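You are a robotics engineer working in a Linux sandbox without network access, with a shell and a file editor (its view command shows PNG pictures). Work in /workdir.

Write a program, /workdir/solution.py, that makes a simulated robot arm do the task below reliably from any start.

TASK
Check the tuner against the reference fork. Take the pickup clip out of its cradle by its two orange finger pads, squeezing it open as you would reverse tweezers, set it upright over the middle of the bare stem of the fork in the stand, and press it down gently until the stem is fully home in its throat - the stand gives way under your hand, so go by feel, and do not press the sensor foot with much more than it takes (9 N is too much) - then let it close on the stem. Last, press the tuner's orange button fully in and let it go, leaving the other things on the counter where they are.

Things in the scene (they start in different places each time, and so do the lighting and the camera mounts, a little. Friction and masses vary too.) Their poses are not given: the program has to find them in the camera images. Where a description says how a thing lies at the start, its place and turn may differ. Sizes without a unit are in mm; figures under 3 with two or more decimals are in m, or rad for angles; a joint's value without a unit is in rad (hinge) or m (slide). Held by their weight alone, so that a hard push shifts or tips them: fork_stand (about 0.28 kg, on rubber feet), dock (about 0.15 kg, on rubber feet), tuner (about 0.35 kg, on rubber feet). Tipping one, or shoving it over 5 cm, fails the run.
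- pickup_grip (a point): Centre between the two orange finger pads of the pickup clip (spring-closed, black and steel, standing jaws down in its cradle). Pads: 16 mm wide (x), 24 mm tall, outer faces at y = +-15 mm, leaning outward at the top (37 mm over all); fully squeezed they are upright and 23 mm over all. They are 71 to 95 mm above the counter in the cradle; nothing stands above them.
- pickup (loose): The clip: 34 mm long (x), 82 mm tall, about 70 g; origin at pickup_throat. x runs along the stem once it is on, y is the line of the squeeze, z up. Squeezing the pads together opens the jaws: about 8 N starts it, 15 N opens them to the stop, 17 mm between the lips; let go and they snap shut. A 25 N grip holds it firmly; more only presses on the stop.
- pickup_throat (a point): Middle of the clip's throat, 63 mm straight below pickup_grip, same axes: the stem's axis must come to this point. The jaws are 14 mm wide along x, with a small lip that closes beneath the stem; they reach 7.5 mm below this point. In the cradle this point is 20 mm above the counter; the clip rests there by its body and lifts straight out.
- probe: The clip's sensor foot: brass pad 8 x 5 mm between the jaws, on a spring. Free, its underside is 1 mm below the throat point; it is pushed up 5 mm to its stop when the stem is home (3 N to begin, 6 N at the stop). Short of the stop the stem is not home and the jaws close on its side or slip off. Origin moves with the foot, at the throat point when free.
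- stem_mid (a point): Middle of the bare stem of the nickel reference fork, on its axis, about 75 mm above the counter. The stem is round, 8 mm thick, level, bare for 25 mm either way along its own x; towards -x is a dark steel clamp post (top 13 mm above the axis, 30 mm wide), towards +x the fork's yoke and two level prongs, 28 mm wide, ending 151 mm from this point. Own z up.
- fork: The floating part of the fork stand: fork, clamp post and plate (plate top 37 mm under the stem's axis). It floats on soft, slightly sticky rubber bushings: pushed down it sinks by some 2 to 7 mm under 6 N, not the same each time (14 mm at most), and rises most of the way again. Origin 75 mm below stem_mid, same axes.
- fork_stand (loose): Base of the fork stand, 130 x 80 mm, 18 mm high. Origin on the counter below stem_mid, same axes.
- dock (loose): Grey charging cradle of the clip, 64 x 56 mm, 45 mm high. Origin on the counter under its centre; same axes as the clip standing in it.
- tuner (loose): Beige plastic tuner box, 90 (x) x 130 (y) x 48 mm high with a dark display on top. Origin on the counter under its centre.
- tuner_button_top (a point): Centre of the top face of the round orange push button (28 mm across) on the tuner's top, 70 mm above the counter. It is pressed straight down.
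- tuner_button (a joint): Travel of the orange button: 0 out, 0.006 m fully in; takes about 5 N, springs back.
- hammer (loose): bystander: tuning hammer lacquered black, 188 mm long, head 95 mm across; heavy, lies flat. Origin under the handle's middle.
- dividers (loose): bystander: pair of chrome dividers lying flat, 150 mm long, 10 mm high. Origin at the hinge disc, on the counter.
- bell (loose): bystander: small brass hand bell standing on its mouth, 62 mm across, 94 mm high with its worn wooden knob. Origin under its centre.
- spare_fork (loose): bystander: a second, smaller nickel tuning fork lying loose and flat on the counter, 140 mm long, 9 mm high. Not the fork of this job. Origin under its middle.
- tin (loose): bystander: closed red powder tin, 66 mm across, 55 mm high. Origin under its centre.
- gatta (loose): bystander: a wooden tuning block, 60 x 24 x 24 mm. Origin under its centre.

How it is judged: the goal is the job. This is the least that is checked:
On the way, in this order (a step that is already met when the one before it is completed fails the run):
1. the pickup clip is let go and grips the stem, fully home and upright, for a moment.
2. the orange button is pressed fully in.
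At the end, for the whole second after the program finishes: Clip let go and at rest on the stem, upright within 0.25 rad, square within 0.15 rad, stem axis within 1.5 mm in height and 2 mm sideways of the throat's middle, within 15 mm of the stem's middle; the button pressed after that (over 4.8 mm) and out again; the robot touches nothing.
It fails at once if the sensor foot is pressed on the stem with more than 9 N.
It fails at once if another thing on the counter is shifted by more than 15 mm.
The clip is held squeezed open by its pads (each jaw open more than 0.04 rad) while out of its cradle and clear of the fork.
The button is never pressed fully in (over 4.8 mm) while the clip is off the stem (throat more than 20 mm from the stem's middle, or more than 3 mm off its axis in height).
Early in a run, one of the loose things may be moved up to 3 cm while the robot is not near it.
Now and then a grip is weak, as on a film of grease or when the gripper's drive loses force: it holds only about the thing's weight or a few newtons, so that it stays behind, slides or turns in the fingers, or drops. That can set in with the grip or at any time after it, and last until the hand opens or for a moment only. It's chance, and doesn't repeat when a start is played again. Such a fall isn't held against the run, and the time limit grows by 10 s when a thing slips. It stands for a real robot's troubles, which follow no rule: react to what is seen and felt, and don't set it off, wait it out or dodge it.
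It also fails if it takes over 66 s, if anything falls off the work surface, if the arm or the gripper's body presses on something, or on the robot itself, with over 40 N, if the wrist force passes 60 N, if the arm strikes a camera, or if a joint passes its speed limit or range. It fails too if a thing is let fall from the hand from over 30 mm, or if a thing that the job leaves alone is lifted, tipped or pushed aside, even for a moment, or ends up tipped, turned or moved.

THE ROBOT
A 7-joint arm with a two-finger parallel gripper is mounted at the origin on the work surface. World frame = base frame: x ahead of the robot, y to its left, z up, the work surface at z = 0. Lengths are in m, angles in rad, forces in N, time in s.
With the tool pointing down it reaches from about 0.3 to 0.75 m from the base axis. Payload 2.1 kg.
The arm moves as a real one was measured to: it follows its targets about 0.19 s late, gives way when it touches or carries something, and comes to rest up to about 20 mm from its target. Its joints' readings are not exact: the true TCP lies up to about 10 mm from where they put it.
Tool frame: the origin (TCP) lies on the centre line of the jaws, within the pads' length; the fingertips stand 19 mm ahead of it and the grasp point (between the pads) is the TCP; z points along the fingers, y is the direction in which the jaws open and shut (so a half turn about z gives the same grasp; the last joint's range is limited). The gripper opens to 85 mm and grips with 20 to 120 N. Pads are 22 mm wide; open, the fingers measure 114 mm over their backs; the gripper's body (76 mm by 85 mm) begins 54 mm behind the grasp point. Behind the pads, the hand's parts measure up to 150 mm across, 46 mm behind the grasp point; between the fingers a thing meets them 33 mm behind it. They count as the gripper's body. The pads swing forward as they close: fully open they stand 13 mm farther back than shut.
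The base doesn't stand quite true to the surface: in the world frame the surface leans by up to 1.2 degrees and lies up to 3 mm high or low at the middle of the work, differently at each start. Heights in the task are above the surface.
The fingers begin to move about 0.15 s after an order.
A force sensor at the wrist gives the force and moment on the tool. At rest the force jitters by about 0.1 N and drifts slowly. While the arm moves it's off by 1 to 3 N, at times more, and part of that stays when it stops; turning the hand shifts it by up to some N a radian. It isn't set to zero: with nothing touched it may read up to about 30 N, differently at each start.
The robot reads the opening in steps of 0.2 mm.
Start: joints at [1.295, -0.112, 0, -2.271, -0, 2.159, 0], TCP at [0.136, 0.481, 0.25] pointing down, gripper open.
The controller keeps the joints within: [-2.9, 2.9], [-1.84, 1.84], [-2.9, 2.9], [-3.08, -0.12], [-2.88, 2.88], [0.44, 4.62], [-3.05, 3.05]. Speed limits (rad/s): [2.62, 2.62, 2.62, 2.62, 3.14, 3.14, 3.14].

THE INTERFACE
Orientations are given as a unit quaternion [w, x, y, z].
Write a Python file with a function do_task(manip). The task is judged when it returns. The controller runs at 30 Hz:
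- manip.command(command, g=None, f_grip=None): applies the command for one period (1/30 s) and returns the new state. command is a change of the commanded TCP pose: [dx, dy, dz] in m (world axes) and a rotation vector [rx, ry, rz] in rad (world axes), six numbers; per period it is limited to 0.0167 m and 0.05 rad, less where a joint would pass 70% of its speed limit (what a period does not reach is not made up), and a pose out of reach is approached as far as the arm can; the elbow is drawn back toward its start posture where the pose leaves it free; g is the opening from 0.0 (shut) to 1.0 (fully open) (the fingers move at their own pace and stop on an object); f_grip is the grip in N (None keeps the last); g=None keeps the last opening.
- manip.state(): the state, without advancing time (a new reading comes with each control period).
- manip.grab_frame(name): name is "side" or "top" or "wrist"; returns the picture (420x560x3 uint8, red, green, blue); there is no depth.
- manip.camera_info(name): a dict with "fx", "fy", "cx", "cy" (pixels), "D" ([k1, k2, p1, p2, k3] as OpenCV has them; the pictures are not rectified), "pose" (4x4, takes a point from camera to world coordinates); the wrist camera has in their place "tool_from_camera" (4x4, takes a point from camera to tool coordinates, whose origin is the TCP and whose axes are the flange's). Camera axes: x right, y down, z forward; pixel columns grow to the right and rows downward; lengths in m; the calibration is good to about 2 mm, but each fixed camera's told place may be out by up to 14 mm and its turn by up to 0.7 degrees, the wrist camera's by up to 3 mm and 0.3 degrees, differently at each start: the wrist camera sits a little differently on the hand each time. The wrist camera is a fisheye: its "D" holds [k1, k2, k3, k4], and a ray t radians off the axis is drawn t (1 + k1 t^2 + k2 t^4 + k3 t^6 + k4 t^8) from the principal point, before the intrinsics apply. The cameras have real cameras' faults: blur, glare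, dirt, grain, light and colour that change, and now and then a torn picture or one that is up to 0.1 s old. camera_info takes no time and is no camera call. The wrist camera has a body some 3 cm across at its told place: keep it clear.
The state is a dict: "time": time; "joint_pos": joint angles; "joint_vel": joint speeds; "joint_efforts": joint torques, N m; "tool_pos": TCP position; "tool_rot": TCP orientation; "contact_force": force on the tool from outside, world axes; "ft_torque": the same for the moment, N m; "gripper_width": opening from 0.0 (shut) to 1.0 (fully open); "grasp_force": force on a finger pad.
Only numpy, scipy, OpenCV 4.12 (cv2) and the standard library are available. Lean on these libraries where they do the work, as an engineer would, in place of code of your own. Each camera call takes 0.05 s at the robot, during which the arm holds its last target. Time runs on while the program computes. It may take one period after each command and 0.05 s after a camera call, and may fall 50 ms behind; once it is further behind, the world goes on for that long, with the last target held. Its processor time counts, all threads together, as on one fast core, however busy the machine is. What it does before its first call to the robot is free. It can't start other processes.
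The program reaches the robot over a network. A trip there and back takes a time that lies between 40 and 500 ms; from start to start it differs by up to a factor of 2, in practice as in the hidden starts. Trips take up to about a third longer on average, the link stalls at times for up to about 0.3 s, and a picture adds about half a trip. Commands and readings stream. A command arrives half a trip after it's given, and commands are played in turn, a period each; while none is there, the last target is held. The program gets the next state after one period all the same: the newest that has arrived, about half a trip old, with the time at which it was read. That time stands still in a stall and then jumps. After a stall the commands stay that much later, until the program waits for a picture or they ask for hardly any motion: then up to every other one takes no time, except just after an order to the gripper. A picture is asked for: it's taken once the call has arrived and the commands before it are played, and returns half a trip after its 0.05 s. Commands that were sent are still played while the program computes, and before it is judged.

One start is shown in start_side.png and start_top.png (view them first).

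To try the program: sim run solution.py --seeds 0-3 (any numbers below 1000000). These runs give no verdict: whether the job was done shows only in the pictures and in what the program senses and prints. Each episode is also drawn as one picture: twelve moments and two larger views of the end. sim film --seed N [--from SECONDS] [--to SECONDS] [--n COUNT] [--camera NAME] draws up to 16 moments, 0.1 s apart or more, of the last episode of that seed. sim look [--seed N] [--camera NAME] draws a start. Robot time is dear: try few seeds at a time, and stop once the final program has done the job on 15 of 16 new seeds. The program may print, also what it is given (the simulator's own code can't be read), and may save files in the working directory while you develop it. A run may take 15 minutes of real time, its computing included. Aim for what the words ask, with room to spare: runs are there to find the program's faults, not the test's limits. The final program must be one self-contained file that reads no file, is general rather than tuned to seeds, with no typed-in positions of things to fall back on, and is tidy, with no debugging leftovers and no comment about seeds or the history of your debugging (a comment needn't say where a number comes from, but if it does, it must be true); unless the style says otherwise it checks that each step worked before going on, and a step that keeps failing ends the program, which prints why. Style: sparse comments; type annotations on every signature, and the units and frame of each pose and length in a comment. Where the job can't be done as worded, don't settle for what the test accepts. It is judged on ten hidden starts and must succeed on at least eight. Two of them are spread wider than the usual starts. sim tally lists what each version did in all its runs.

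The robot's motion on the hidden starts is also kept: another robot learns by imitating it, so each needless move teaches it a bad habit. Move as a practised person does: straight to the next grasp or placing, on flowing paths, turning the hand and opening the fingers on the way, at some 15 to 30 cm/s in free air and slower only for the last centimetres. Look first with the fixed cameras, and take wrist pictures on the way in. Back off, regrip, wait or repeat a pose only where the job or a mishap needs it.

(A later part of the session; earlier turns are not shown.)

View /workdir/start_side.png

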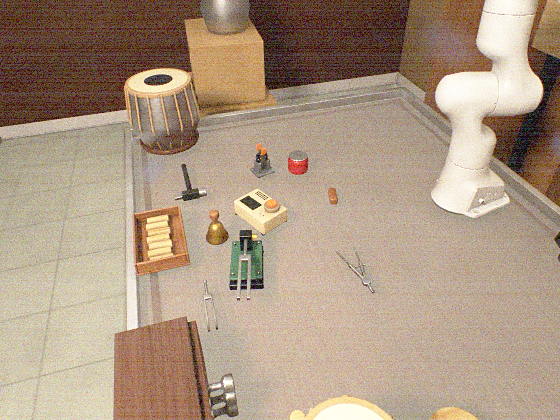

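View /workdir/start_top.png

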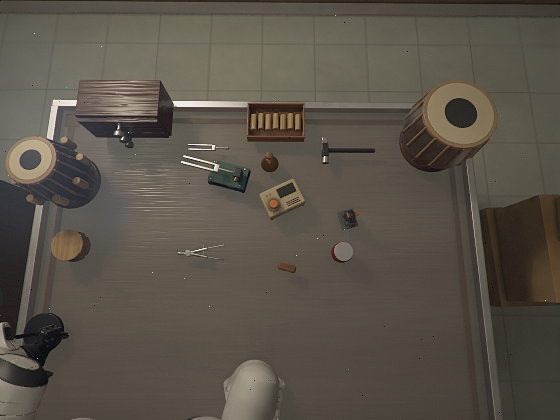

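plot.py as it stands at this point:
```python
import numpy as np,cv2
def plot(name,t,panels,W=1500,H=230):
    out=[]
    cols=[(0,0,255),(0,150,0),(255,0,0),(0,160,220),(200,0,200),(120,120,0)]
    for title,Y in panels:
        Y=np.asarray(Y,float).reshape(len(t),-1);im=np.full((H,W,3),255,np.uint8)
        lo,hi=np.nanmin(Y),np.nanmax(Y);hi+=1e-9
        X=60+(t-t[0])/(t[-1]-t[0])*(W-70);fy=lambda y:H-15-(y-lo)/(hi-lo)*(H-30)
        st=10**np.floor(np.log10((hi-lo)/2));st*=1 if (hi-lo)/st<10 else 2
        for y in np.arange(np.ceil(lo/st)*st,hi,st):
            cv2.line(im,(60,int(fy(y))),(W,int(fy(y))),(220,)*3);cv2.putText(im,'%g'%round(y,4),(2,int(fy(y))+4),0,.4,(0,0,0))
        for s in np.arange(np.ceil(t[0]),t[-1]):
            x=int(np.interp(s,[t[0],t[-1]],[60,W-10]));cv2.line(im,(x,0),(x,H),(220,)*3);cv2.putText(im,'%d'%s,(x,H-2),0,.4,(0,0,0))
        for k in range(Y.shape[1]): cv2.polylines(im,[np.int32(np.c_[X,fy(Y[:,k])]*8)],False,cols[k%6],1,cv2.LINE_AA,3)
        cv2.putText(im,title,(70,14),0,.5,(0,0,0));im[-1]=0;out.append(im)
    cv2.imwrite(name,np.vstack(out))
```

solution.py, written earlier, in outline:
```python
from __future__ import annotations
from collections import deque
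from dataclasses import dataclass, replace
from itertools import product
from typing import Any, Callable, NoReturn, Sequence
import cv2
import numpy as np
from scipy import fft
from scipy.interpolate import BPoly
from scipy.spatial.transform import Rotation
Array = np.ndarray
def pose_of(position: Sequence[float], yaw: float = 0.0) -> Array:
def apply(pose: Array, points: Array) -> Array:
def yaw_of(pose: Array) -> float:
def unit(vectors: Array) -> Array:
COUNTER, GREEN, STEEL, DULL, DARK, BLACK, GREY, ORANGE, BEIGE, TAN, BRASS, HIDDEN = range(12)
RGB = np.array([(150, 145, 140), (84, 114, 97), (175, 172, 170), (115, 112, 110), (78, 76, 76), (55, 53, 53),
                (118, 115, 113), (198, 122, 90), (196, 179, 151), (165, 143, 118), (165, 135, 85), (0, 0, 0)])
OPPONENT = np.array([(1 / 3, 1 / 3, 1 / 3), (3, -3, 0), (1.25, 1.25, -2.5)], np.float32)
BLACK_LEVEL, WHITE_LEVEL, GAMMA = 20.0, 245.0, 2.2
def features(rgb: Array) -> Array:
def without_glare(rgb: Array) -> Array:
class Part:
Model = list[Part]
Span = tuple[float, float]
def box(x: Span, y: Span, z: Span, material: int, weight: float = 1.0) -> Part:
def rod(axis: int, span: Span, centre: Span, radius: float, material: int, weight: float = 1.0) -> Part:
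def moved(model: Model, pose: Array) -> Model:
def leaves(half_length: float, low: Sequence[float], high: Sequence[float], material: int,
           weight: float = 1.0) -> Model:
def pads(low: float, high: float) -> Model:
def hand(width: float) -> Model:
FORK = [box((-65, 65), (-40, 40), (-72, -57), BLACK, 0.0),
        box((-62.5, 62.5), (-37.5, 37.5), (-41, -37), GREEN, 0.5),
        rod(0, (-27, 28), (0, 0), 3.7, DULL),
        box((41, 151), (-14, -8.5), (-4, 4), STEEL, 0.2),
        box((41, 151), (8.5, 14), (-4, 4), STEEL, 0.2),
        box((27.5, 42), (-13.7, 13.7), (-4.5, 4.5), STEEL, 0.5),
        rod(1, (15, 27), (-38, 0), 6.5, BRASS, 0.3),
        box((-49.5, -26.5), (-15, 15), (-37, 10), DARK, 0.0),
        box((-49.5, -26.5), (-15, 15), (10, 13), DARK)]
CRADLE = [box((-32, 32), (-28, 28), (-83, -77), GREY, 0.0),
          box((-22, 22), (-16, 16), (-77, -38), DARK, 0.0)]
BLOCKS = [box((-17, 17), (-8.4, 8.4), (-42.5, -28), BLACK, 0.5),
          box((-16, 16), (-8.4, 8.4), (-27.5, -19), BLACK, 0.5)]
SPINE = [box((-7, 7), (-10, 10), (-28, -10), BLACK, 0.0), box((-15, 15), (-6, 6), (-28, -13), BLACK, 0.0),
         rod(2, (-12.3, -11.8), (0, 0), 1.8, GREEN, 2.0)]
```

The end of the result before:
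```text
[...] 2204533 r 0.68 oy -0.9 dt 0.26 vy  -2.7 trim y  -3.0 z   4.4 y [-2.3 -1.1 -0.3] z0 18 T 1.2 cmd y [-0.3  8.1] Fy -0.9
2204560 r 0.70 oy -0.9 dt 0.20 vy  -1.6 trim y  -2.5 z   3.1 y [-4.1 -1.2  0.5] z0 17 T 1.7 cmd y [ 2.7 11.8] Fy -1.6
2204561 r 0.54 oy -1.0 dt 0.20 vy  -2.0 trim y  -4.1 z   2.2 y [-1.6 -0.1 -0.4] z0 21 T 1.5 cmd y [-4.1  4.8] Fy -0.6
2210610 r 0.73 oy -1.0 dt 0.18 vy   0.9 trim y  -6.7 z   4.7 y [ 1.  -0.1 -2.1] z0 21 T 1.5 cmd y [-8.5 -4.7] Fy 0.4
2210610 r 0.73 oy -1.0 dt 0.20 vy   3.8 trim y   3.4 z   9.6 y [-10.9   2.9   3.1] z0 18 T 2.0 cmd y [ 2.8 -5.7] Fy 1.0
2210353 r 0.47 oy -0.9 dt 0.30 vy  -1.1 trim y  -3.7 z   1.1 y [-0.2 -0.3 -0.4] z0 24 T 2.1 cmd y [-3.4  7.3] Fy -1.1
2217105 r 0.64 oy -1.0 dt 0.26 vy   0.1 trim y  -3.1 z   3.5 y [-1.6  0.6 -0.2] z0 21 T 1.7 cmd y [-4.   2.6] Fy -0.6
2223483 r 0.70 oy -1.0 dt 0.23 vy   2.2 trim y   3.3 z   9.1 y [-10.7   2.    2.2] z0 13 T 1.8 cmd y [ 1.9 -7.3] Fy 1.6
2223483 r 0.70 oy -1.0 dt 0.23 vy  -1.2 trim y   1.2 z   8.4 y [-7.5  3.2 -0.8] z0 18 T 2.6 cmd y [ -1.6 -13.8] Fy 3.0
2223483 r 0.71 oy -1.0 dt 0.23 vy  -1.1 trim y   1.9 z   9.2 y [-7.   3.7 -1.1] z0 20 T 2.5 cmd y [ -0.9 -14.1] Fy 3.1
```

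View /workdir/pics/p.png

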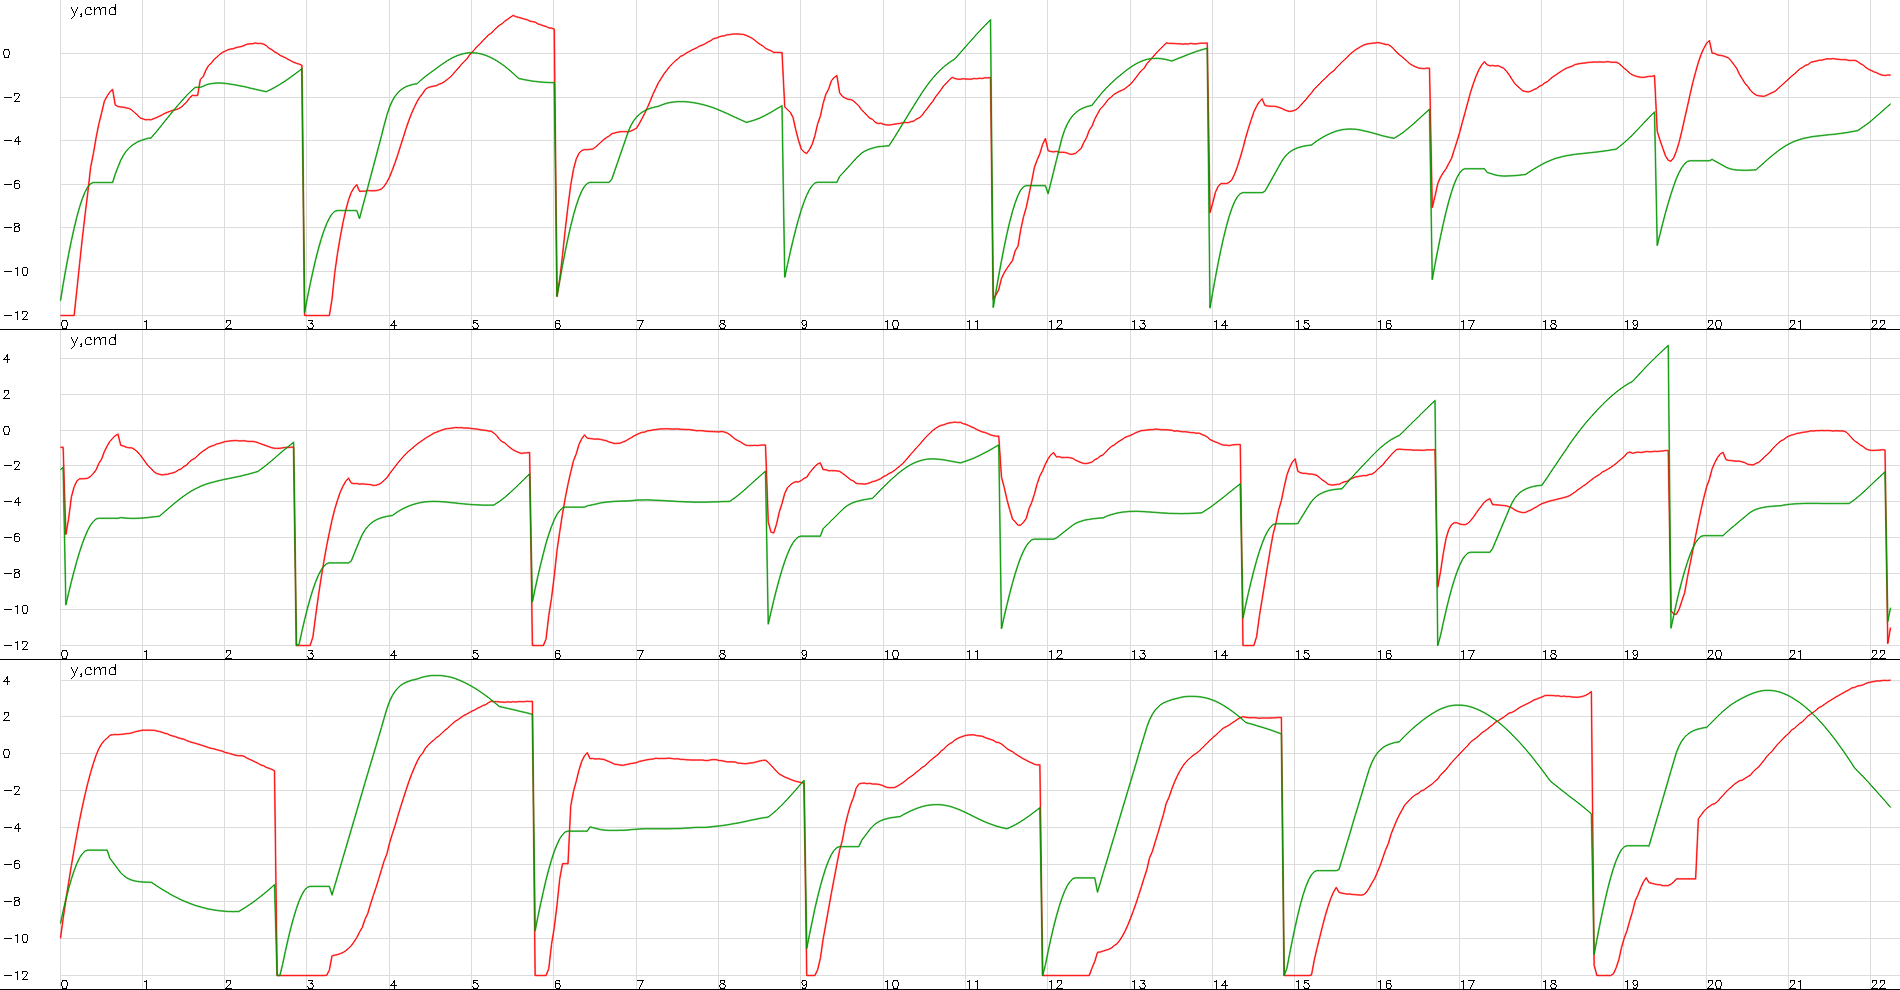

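```bash
cd /workdir && cat geo.py | head -40; ls *.py | tr '\n' ' '; grep -l "def fk\|def FK\|0.316" *.py
```

```text
import pickle,numpy as np,cv2
from scipy.spatial.transform import Rotation as Rot
def Rq(q): return Rot.from_quat(np.r_[q[1:],q[0]])
def T_of(s):
    T=np.eye(4);T[:3,:3]=Rq(s['tool_rot']).as_matrix();T[:3,3]=s['tool_pos'];return T
def K_of(i): return np.array([[i['fx'],0,i['cx']],[0,i['fy'],i['cy']],[0,0,1]])
def proj(i,T,P):
    c=(P-T[:3,3])@T[:3,:3]
    return cv2.fisheye.projectPoints(c.reshape(-1,1,3),np.zeros(3),np.zeros(3),K_of(i),i['D'])[0].reshape(*P.shape[:-1],2)
def ray(i,T,uv):
    n=cv2.fisheye.undistortPoints(np.array(uv,float).reshape(-1,1,2),K_of(i),i['D']).reshape(2);r=T[:3,:3]@np.r_[n,1];return T[:3,3],r/np.linalg.norm(r)
def tri(rays):
    A=sum(np.eye(3)-np.outer(r,r) for o,r in rays);b=sum((np.eye(3)-np.outer(r,r))@o for o,r in rays);p=np.linalg.solve(A,b)
    return p,[round(np.linalg.norm(np.cross(p-o,r))*1e3,1) for o,r in rays]
def ortho(i,T,im,c,yaw,z,xr,yr,s=4):
    x,y=np.meshgrid(np.arange(xr[0]*s,xr[1]*s)/s*1e-3,-np.arange(yr[0]*s,yr[1]*s)/s*1e-3)
    P=np.stack([c[0]+x*np.cos(yaw)-y*np.sin(yaw),c[1]+x*np.sin(yaw)+y*np.cos(yaw),x*0+z],-1)
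    o=cv2.remap(im[...,::-1].copy(),proj(i,T,P).astype(np.float32),None,cv2.INTER_CUBIC)
    for a in range(-200,200,10):
        for b in range(-200,200,10): cv2.circle(o,((a-xr[0])*s,(b-yr[0])*s),2 if a==0 or b==0 else 1,(255,0,255),-1)
    return o
afit.py arm.py asim.py ct.py d2.py d3.py dbg.py dev.py dims.py e_t.py e_u.py e_v.py e_w.py e_x.py e_y.py e_z.py ed.py ex1.py ex2.py f_drive.py f_early.py f_high.py f_left.py f_off.py f_slide.py f_slow.py fake.py geo.py grab.py idn.py mk.py mont.py pb.py pk.py pl.py plot.py pp.py rec.py sa.py sb.py scan.py show.py sol_pre_tidy.py sol_v18.py sol_v19.py solution.py sv.py t0.py t1.py t10.py t11.py t12.py t13.py t14.py t15.py t16.py t17.py t18.py t19.py t2.py t3.py t4.py t5.py t6.py t7.py t8.py t9.py tab.py vis.py vis2.py asim.py
```

```bash
cd /workdir && cat asim.py; echo ------; cat afit.py; echo -----; cat fake.py; echo ----; cat ct.py
```

```text
import numpy as np,pickle,sys
from scipy.spatial.transform import Rotation as Rot
import cv2
DH=[(0,.333,0),(0,0,-1),(0,.316,1),(.0825,0,1),(-.0825,.384,-1),(0,0,1),(.088,0,1)]
Q0=np.array([1.295,-.112,0,-2.271,0,2.159,0])
def fk(q):
    R=np.eye(3);p=np.zeros(3);Z=np.empty((7,3));O=np.empty((7,3))
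    for k,((a,d,al),t) in enumerate(zip(DH,q)):
        c,s=np.cos(t),np.sin(t);ca=1-abs(al);p=p+R[:,0]*a
        R=R@np.array([[c,-s,0],[s*ca,c*ca,-al],[s*al,c*al,ca]]);p=p+R[:,2]*d;Z[k]=R[:,2];O[k]=p
    return p+R[:,2]*.261,R,Z,O
def J_at(p,Z,O): return np.vstack([np.cross(Z,p-O).T,Z.T])
def rv(R): return cv2.Rodrigues(R)[0][:,0]
def ik(q,p,R,Q0,g=1):
    for i in range(3):
        a,B,Z,O=fk(q);J=J_at(a,Z,O);Ji=np.linalg.pinv(J)
        q=q+Ji@np.r_[p-a,rv(R@B.T)]+(i==0)*g*(np.eye(7)-Ji@J)@(Q0-q)
    return q
class Par:
    def __init__(s,x): s.kx,s.kr,s.kq,s.off,s.dl,s.m=x[:6];s.f=np.array([.4,x[6],.4,x[7],x[8],x[9],.5]);s.b=np.array([0,x[10],0,x[11],0,x[12],0])
X0=np.array([400,15,1,.154,.15,0,1.2,1.,.8,.95,0,0,0])
KQ=np.array([40,30,50,25,35,25,10.])
def step(P,q,qd,geo,F,tip,dt,Kc=None):
    a,R,Z,O=geo;J=J_at(a-R[:,2]*P.off,Z,O);Jt=J_at(a+R@tip,Z,O)[:3]
    K=np.diag(KQ*P.kq)+(J.T*np.r_[[P.kx]*3,[P.kr]*3])@J
    tau=K@(qd-q)+Jt.T@(F+[0,0,-P.m])+P.b;A=K*(1+P.dl/dt)
    if Kc is not None: A=A+Jt.T@Kc@Jt
    d=np.zeros(7);A=A.tolist();t=tau.tolist();d=[0.]*7;f=P.f.tolist()
    for it in range(25):
        for j in range(7):
            r=t[j]-sum(x*y for x,y in zip(A[j],d))+A[j][j]*d[j]
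            d[j]=(r-f[j] if r>f[j] else r+f[j] if r<-f[j] else 0.)/A[j][j]
    return q+np.array(d)
------
from asim import *
import solution;sys.modules['S']=solution
from geo import T_of
from scipy.optimize import least_squares
from multiprocessing import Pool
from plot import plot
np.set_printoptions(precision=3,suppress=True,linewidth=200)
def prep(n,t0,t1,tz):
    d=pickle.load(open(n,'rb'));L=d['log'];p,R,_,_=fk(Q0);q=Q0.copy();QD=[]
    for l in L:
        p=p+l[1][:3];R=Rot.from_rotvec(l[1][3:]).as_matrix()@R;q=ik(q,p,R,L[min(len(QD)+8,len(L)-1)][0]['joint_pos']);QD.append(q)
    t=np.array([l[0]['time'] for l in L]);QD=np.array(QD);tu=t+np.arange(len(t))*1e-7
    T=np.arange(t0,t1,1/30);I=lambda Y,sh=0:np.array([np.interp(T-sh,tu,y) for y in np.array(Y).T]).T
    F=I([l[0]['contact_force'] for l in L]);F=F-F[(T>tz-1)&(T<tz)].mean(0);F[T<tz]=0;F[:,2]-=.7
    Q=I([l[0]['joint_pos'] for l in L]);G=[fk(q) for q in Q]
    tc=t.copy()
    for f in d['fr']:
        if 0<f[4]<len(t): pass
    return T,Q,I(QD,.16),F,G
D=[prep('data/r2173730.pkl',9,17.5,14.2),prep('data/r2173798.pkl',11,20.4,16.4),prep('data/r2173767.pkl',8.5,17.8,13),prep('data/ex2.pkl',11,24.5,19)]
TIP=np.array([0,0,.063])
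def run(x,k):
    P=Par(x);T,Q,QD,F,G=D[k];q=Q[0];o=[]
    for i in range(len(T)):
        qd=QD[i].copy()
        J=J_at(G[i][0],*G[i][2:]);n=np.linalg.svd(J)[2][-1];qd-=n*(n@(qd-Q[i]))*.97
        q=step(P,q,qd,G[i],F[i],TIP,1/30);J=J_at(G[i][0]+G[i][1]@TIP,*G[i][2:]);o.append(np.r_[J@(q-Q[i]),q-Q[0],Q[i]-Q[0]])
    return np.array(o)
def res(x):
    r=[]
    for k in range(len(D)):
        o=run(x,k);w=1/(1+np.linalg.norm(np.gradient(D[k][1],axis=0),axis=1)*30/.05)
        r.append((o[:,:6]*[1e3,1e3,1e3,200,200,50]*w[:,None])[62::2].ravel())
    return np.concatenate(r)
SC=np.array([30,2,.1,.03,.02,.3,.1,.1,.1,.1,.1,.1,.05])
if __name__=='__main__':
  x=X0.copy()
  with Pool(4) as p:
    for it in range(7):
        R=p.map(res,[x]+[x+np.eye(13)[j]*SC*.3 for j in range(13)]);Jm=(np.array(R[1:])-R[0]).T/.3
        print(np.sqrt(np.mean(R[0]**2)),x);x=x+SC*np.linalg.solve(Jm.T@Jm+np.eye(13)*15,-Jm.T@R[0]-3*(x-X0)/SC)
  np.save('data/x.npy',x)
  O=np.vstack([run(x,k)[50:] for k in range(len(D))]);O2=O
  plot('pics/p.png',np.arange(len(O))/30,[('err mm',O[:,:3]*1e3),('rot',np.degrees(O[:,3:6])),('j6 sim, real',np.degrees(O[:,[11,18]])),('j5',np.degrees(O[:,[10,17]]))])
-----
from asim import *
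from collections import deque
XF=np.load('/workdir/data/x.npy')
class Fake:
    def __init__(s,rng,p,yaw,stem=None):
        x=XF.copy();x[6:10]*=rng.uniform(.85,1.15,4);x[5]+=rng.uniform(-1,1);s.P=Par(x);s.rng=rng
        s.p=np.array(p,float);s.R=Rot.from_euler('ZX',[yaw,np.pi]).as_matrix()
        b=np.arctan2(p[1],p[0]);q=np.array([b,.3,0,-2.1,0,2.4,b-yaw])
        for i in range(10): q=ik(q,s.p,s.R,q*[1,1,0,1,1,1,1]+[0,0,-.15,0,0,0,0])
        s.q=q.copy();s.qd=q;s.n=rng.integers(3,7);s.buf=deque([q]*s.n);s.t=0;s.stem=stem;s.F=np.zeros(3);s.ks=rng.uniform(860,3000);s.anchor=None
        s.tip=np.array([0,0,.063]);s.H=[];s.mu=.3;s.mk()
    def mk(s):
        a,R,_,_=fk(s.q);qq=Rot.from_matrix(R).as_quat()
        s.s=dict(time=s.t,tool_pos=a,tool_rot=np.roll(qq,1),contact_force=s.F+s.rng.normal(0,.13,3),gripper_width=.26,joint_pos=s.q.copy(),grasp_force=30)
    def state(s): return s.s
    def tick(s,qd):
        s.buf.append(qd);qd=s.buf.popleft();g=fk(s.q);tp=g[0]+g[1]@s.tip;F=np.zeros(3);Kc=None
        if s.stem is not None:
            d=s.stem[2]+.005-tp[2]
            if d>0:
                F[2]=np.interp(d,[0,3/s.ks,6/s.ks+.005,30/s.ks+.005],[0,3,6,30])
                if s.anchor is None: s.anchor=tp[:2].copy()
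                e=s.anchor-tp[:2];f=e*1500;n=np.linalg.norm(f)
                if n>s.mu*F[2]: f*=s.mu*F[2]/n;s.anchor=tp[:2]+f/1500
                F[:2]=f;Kc=np.diag([800,800,s.ks])
            else: s.anchor=None
        s.F=F;s.q=step(s.P,s.q,qd,g,F,s.tip,1/30,Kc);s.t+=1/30;s.H.append(np.r_[s.t,tp,F,s.q,s.p]);s.mk()
    def command(s,c,g=None,f=None):
        s.p=s.p+c[:3];s.R=Rot.from_rotvec(c[3:]).as_matrix()@s.R
        s.qd=ik(s.qd,s.p,s.R,s.qd*[1,1,0,1,1,1,1],.022);s.tick(s.qd);return s.s
    def pause(s):
        for i in range(s.n+1): s.tick(s.qd)
----
from fake import *
import solution as S,itertools
from plot import plot
from multiprocessing import Pool
UP=S.UP;level=np.array([1,1,0.])
def pic(a,m):
    b=a.state['time'];m.pause();a.state=m.state();a.trail.extend([a.goal]*round((a.state['time']-b)*30))
def trial(arg):
    seed,(o1,o2,t0,hold,sf,h2,vmax,h1,slant)=arg;ff,sl,gc,t1=.2,1,1,10
    rng=np.random.default_rng(seed);stem=np.array([rng.uniform(.42,.7),rng.uniform(-.02,.25),.078]);fy=np.radians(rng.uniform(55,125))
    m=Fake(rng,(rng.uniform(.43,.67),rng.uniform(-.44,-.1),.083),rng.uniform(-.5,.5),None);a=S.Arm(m);a.steer(m.tip)
    out=S.unit(stem*level);g=stem+rng.normal(0,.015,3)*level
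    ab=g+h1*UP+o1*out
    a.glide([a.goal+.1*UP,a.goal+.15*UP,a.goal+.18*UP,ab+.02*UP,ab],.22,S.pointing_down(fy),clear=.045)
    pic(a,m);m.stem=stem;m.mu=.2;i1=len(m.H);g=stem+rng.normal(0,.0015,3)
    # descent
    tr=a.trim.copy();end=g+h2*UP+o2*out+t0*out
    hh=(a.goal-end)[2];dv=UP+slant*out
    a.glide([end+dv*hh*.9,end+dv*hh*.75,end+dv*hh*.5,end],.08,servo_from=None if sf is None else 2)
    a.trim=a.trim+t0*out;a.goal=a.goal-t0*out;a.trail=deque((x-t0*out for x in a.trail),maxlen=11)
    a.hold(hold,servo=sf*level);p0=a.here();pic(a,m);i2=len(m.H)
    H=np.array(m.H);sp=np.linalg.norm(H[-1,1:3]-H[-4,1:3])*10
    e2=(a.here()-stem)@out
    if not sf:
        d=(a.goal-a.here())*level;a.trim+=d;a.goal=a.goal-d;a.trail=deque((x-d for x in a.trail),maxlen=11)
    for k in range(300):
        push=a.force(3)[2]
        if push>7: break
        here=a.here();off=(stem-a.goal)*level;n=np.linalg.norm(off)
        goal=a.goal+off*min(.25,.012/30/max(n,1e-9))
        speed=np.clip(.002*(8-push),0,vmax)
        if push<1: speed*=np.interp(np.linalg.norm((stem-here)[:2])/max(here[2]-stem[2]-.004,.002),(.4,1),(1,sl))
        a.trim=a.trim-out*ff*speed/30*(push>.7)
        a.step(goal-speed/30*UP,servo=level*(k>t1)*(1 if push<1 else gc))
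    a.hold(.5);H=np.array(m.H);lat=np.array([-np.sin(fy),np.cos(fy),0]);E=(H[:,1:4]-stem)@lat*1e3;c=H[:,6]>0
    return [abs(E[c][0]),abs(E[c]).max(),H[:,6].max(),abs(H[-1,4:7]@lat),H[-1,0]-H[i1,0],sp*1e3,e2*1e3],np.c_[E,(H[:,1:4]-stem)@out*1e3,H[:,6],np.degrees(H[:,10]-H[-1,10])][i1:]
if __name__=='__main__':
  np.set_printoptions(precision=1,suppress=True,linewidth=200)
  with Pool(4) as p:
    for c in eval(sys.argv[1]):
        r=p.map(trial,[(s,c) for s in range(48)]);A=np.array([x[0] for x in r]);print(c,'mean',A.mean(0),'max',A.max(0),'min e2 %.1f'%A[:,-1].min())
  r.sort(key=lambda x:-x[0][1]);Y=np.vstack([x[1] for x in r[:6]]);plot('pics/p.png',np.arange(len(Y))/30,[('lat,rad',np.clip(Y[:,:2],-8,8)),('F',Y[:,2]),('j4',Y[:,3])])
```

```bash
cd /workdir && cat > t20.py <<'EOF'
from asim import *
import solution as V;sys.modules['S']=V
from plot import plot
A=[]
for n,which in (('2203589',0),('2204560',0),('2210610',0),('2210610',1),('2223483',0),('2223483',1)):
    d=pickle.load(open('data/r%s.pkl'%n,'rb'));L=d['log'];N=d['notes']
    i=[k for k,a in enumerate(N) if a[:2]==('phase','press_home')][which];s=N[i][2];fk_=[a for a in N[:i] if a[:2]==('fit','FORK')][-1][3];o=V.outward(fk_[:3,3])
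    p,R,_,_=fk(Q0);q=Q0.copy();QD=[]
    for k,l in enumerate(L[:s+90]):
        p=p+l[1][:3];R=Rot.from_rotvec(l[1][3:]).as_matrix()@R;q=ik(q,p,R,L[min(k+8,len(L)-1)][0]['joint_pos']);QD.append(q)
    QD=np.array(QD)[s-55:];Q=np.array([l[0]['joint_pos'] for l in L[s-55:s+90]]);ref=Q[55]
    a,R,Z,O=fk(ref);J=J_at(a+R@[0,0,.063],Z,O);w=o@J[:3]*1e3;print(n,w.round(),(J[2]*1e3).round())
    A.append(np.c_[(Q-ref)*w,(QD-ref)*w])
A=np.clip(np.vstack(A),-20,20)
plot('pics/p.png',np.arange(len(A))/30,[('j%d outward mm: actual, cmd'%(j+1),A[:,[j,j+7]]) for j in(1,3,5)]+[('sum',np.clip(np.c_[A[:,:7].sum(1),A[:,7:].sum(1)],-20,20))],W=1900,H=270)
EOF
python3 t20.py
```

View /workdir/pics/p.png

```text
2203589 [  -0. -230.    4.  530.   -1.  326.    0.] [   0. -544.    9.  415.    1.   80.   -0.]
2204560 [  -1. -236.    9.  442.   -3.  327.   -0.] [   0. -703.   30.  451.    6.   76.    0.]
2210610 [   3. -230.   17.  405.   -7.  330.   -0.] [   0. -720.   46.  446.    5.   62.    0.]
2210610 [   1. -232.    5.  392.    2.  329.   -0.] [   0. -737.   13.  452.    5.   65.   -0.]
2223483 [   4. -235.   15.  450.  -11.  324.    0.] [   0. -703.   33.  459.   -3.   88.   -0.]
2223483 [   1. -230.    1.  449.   -1.  322.   -0.] [   0. -710.    1.  467.   -1.   96.    0.]
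```

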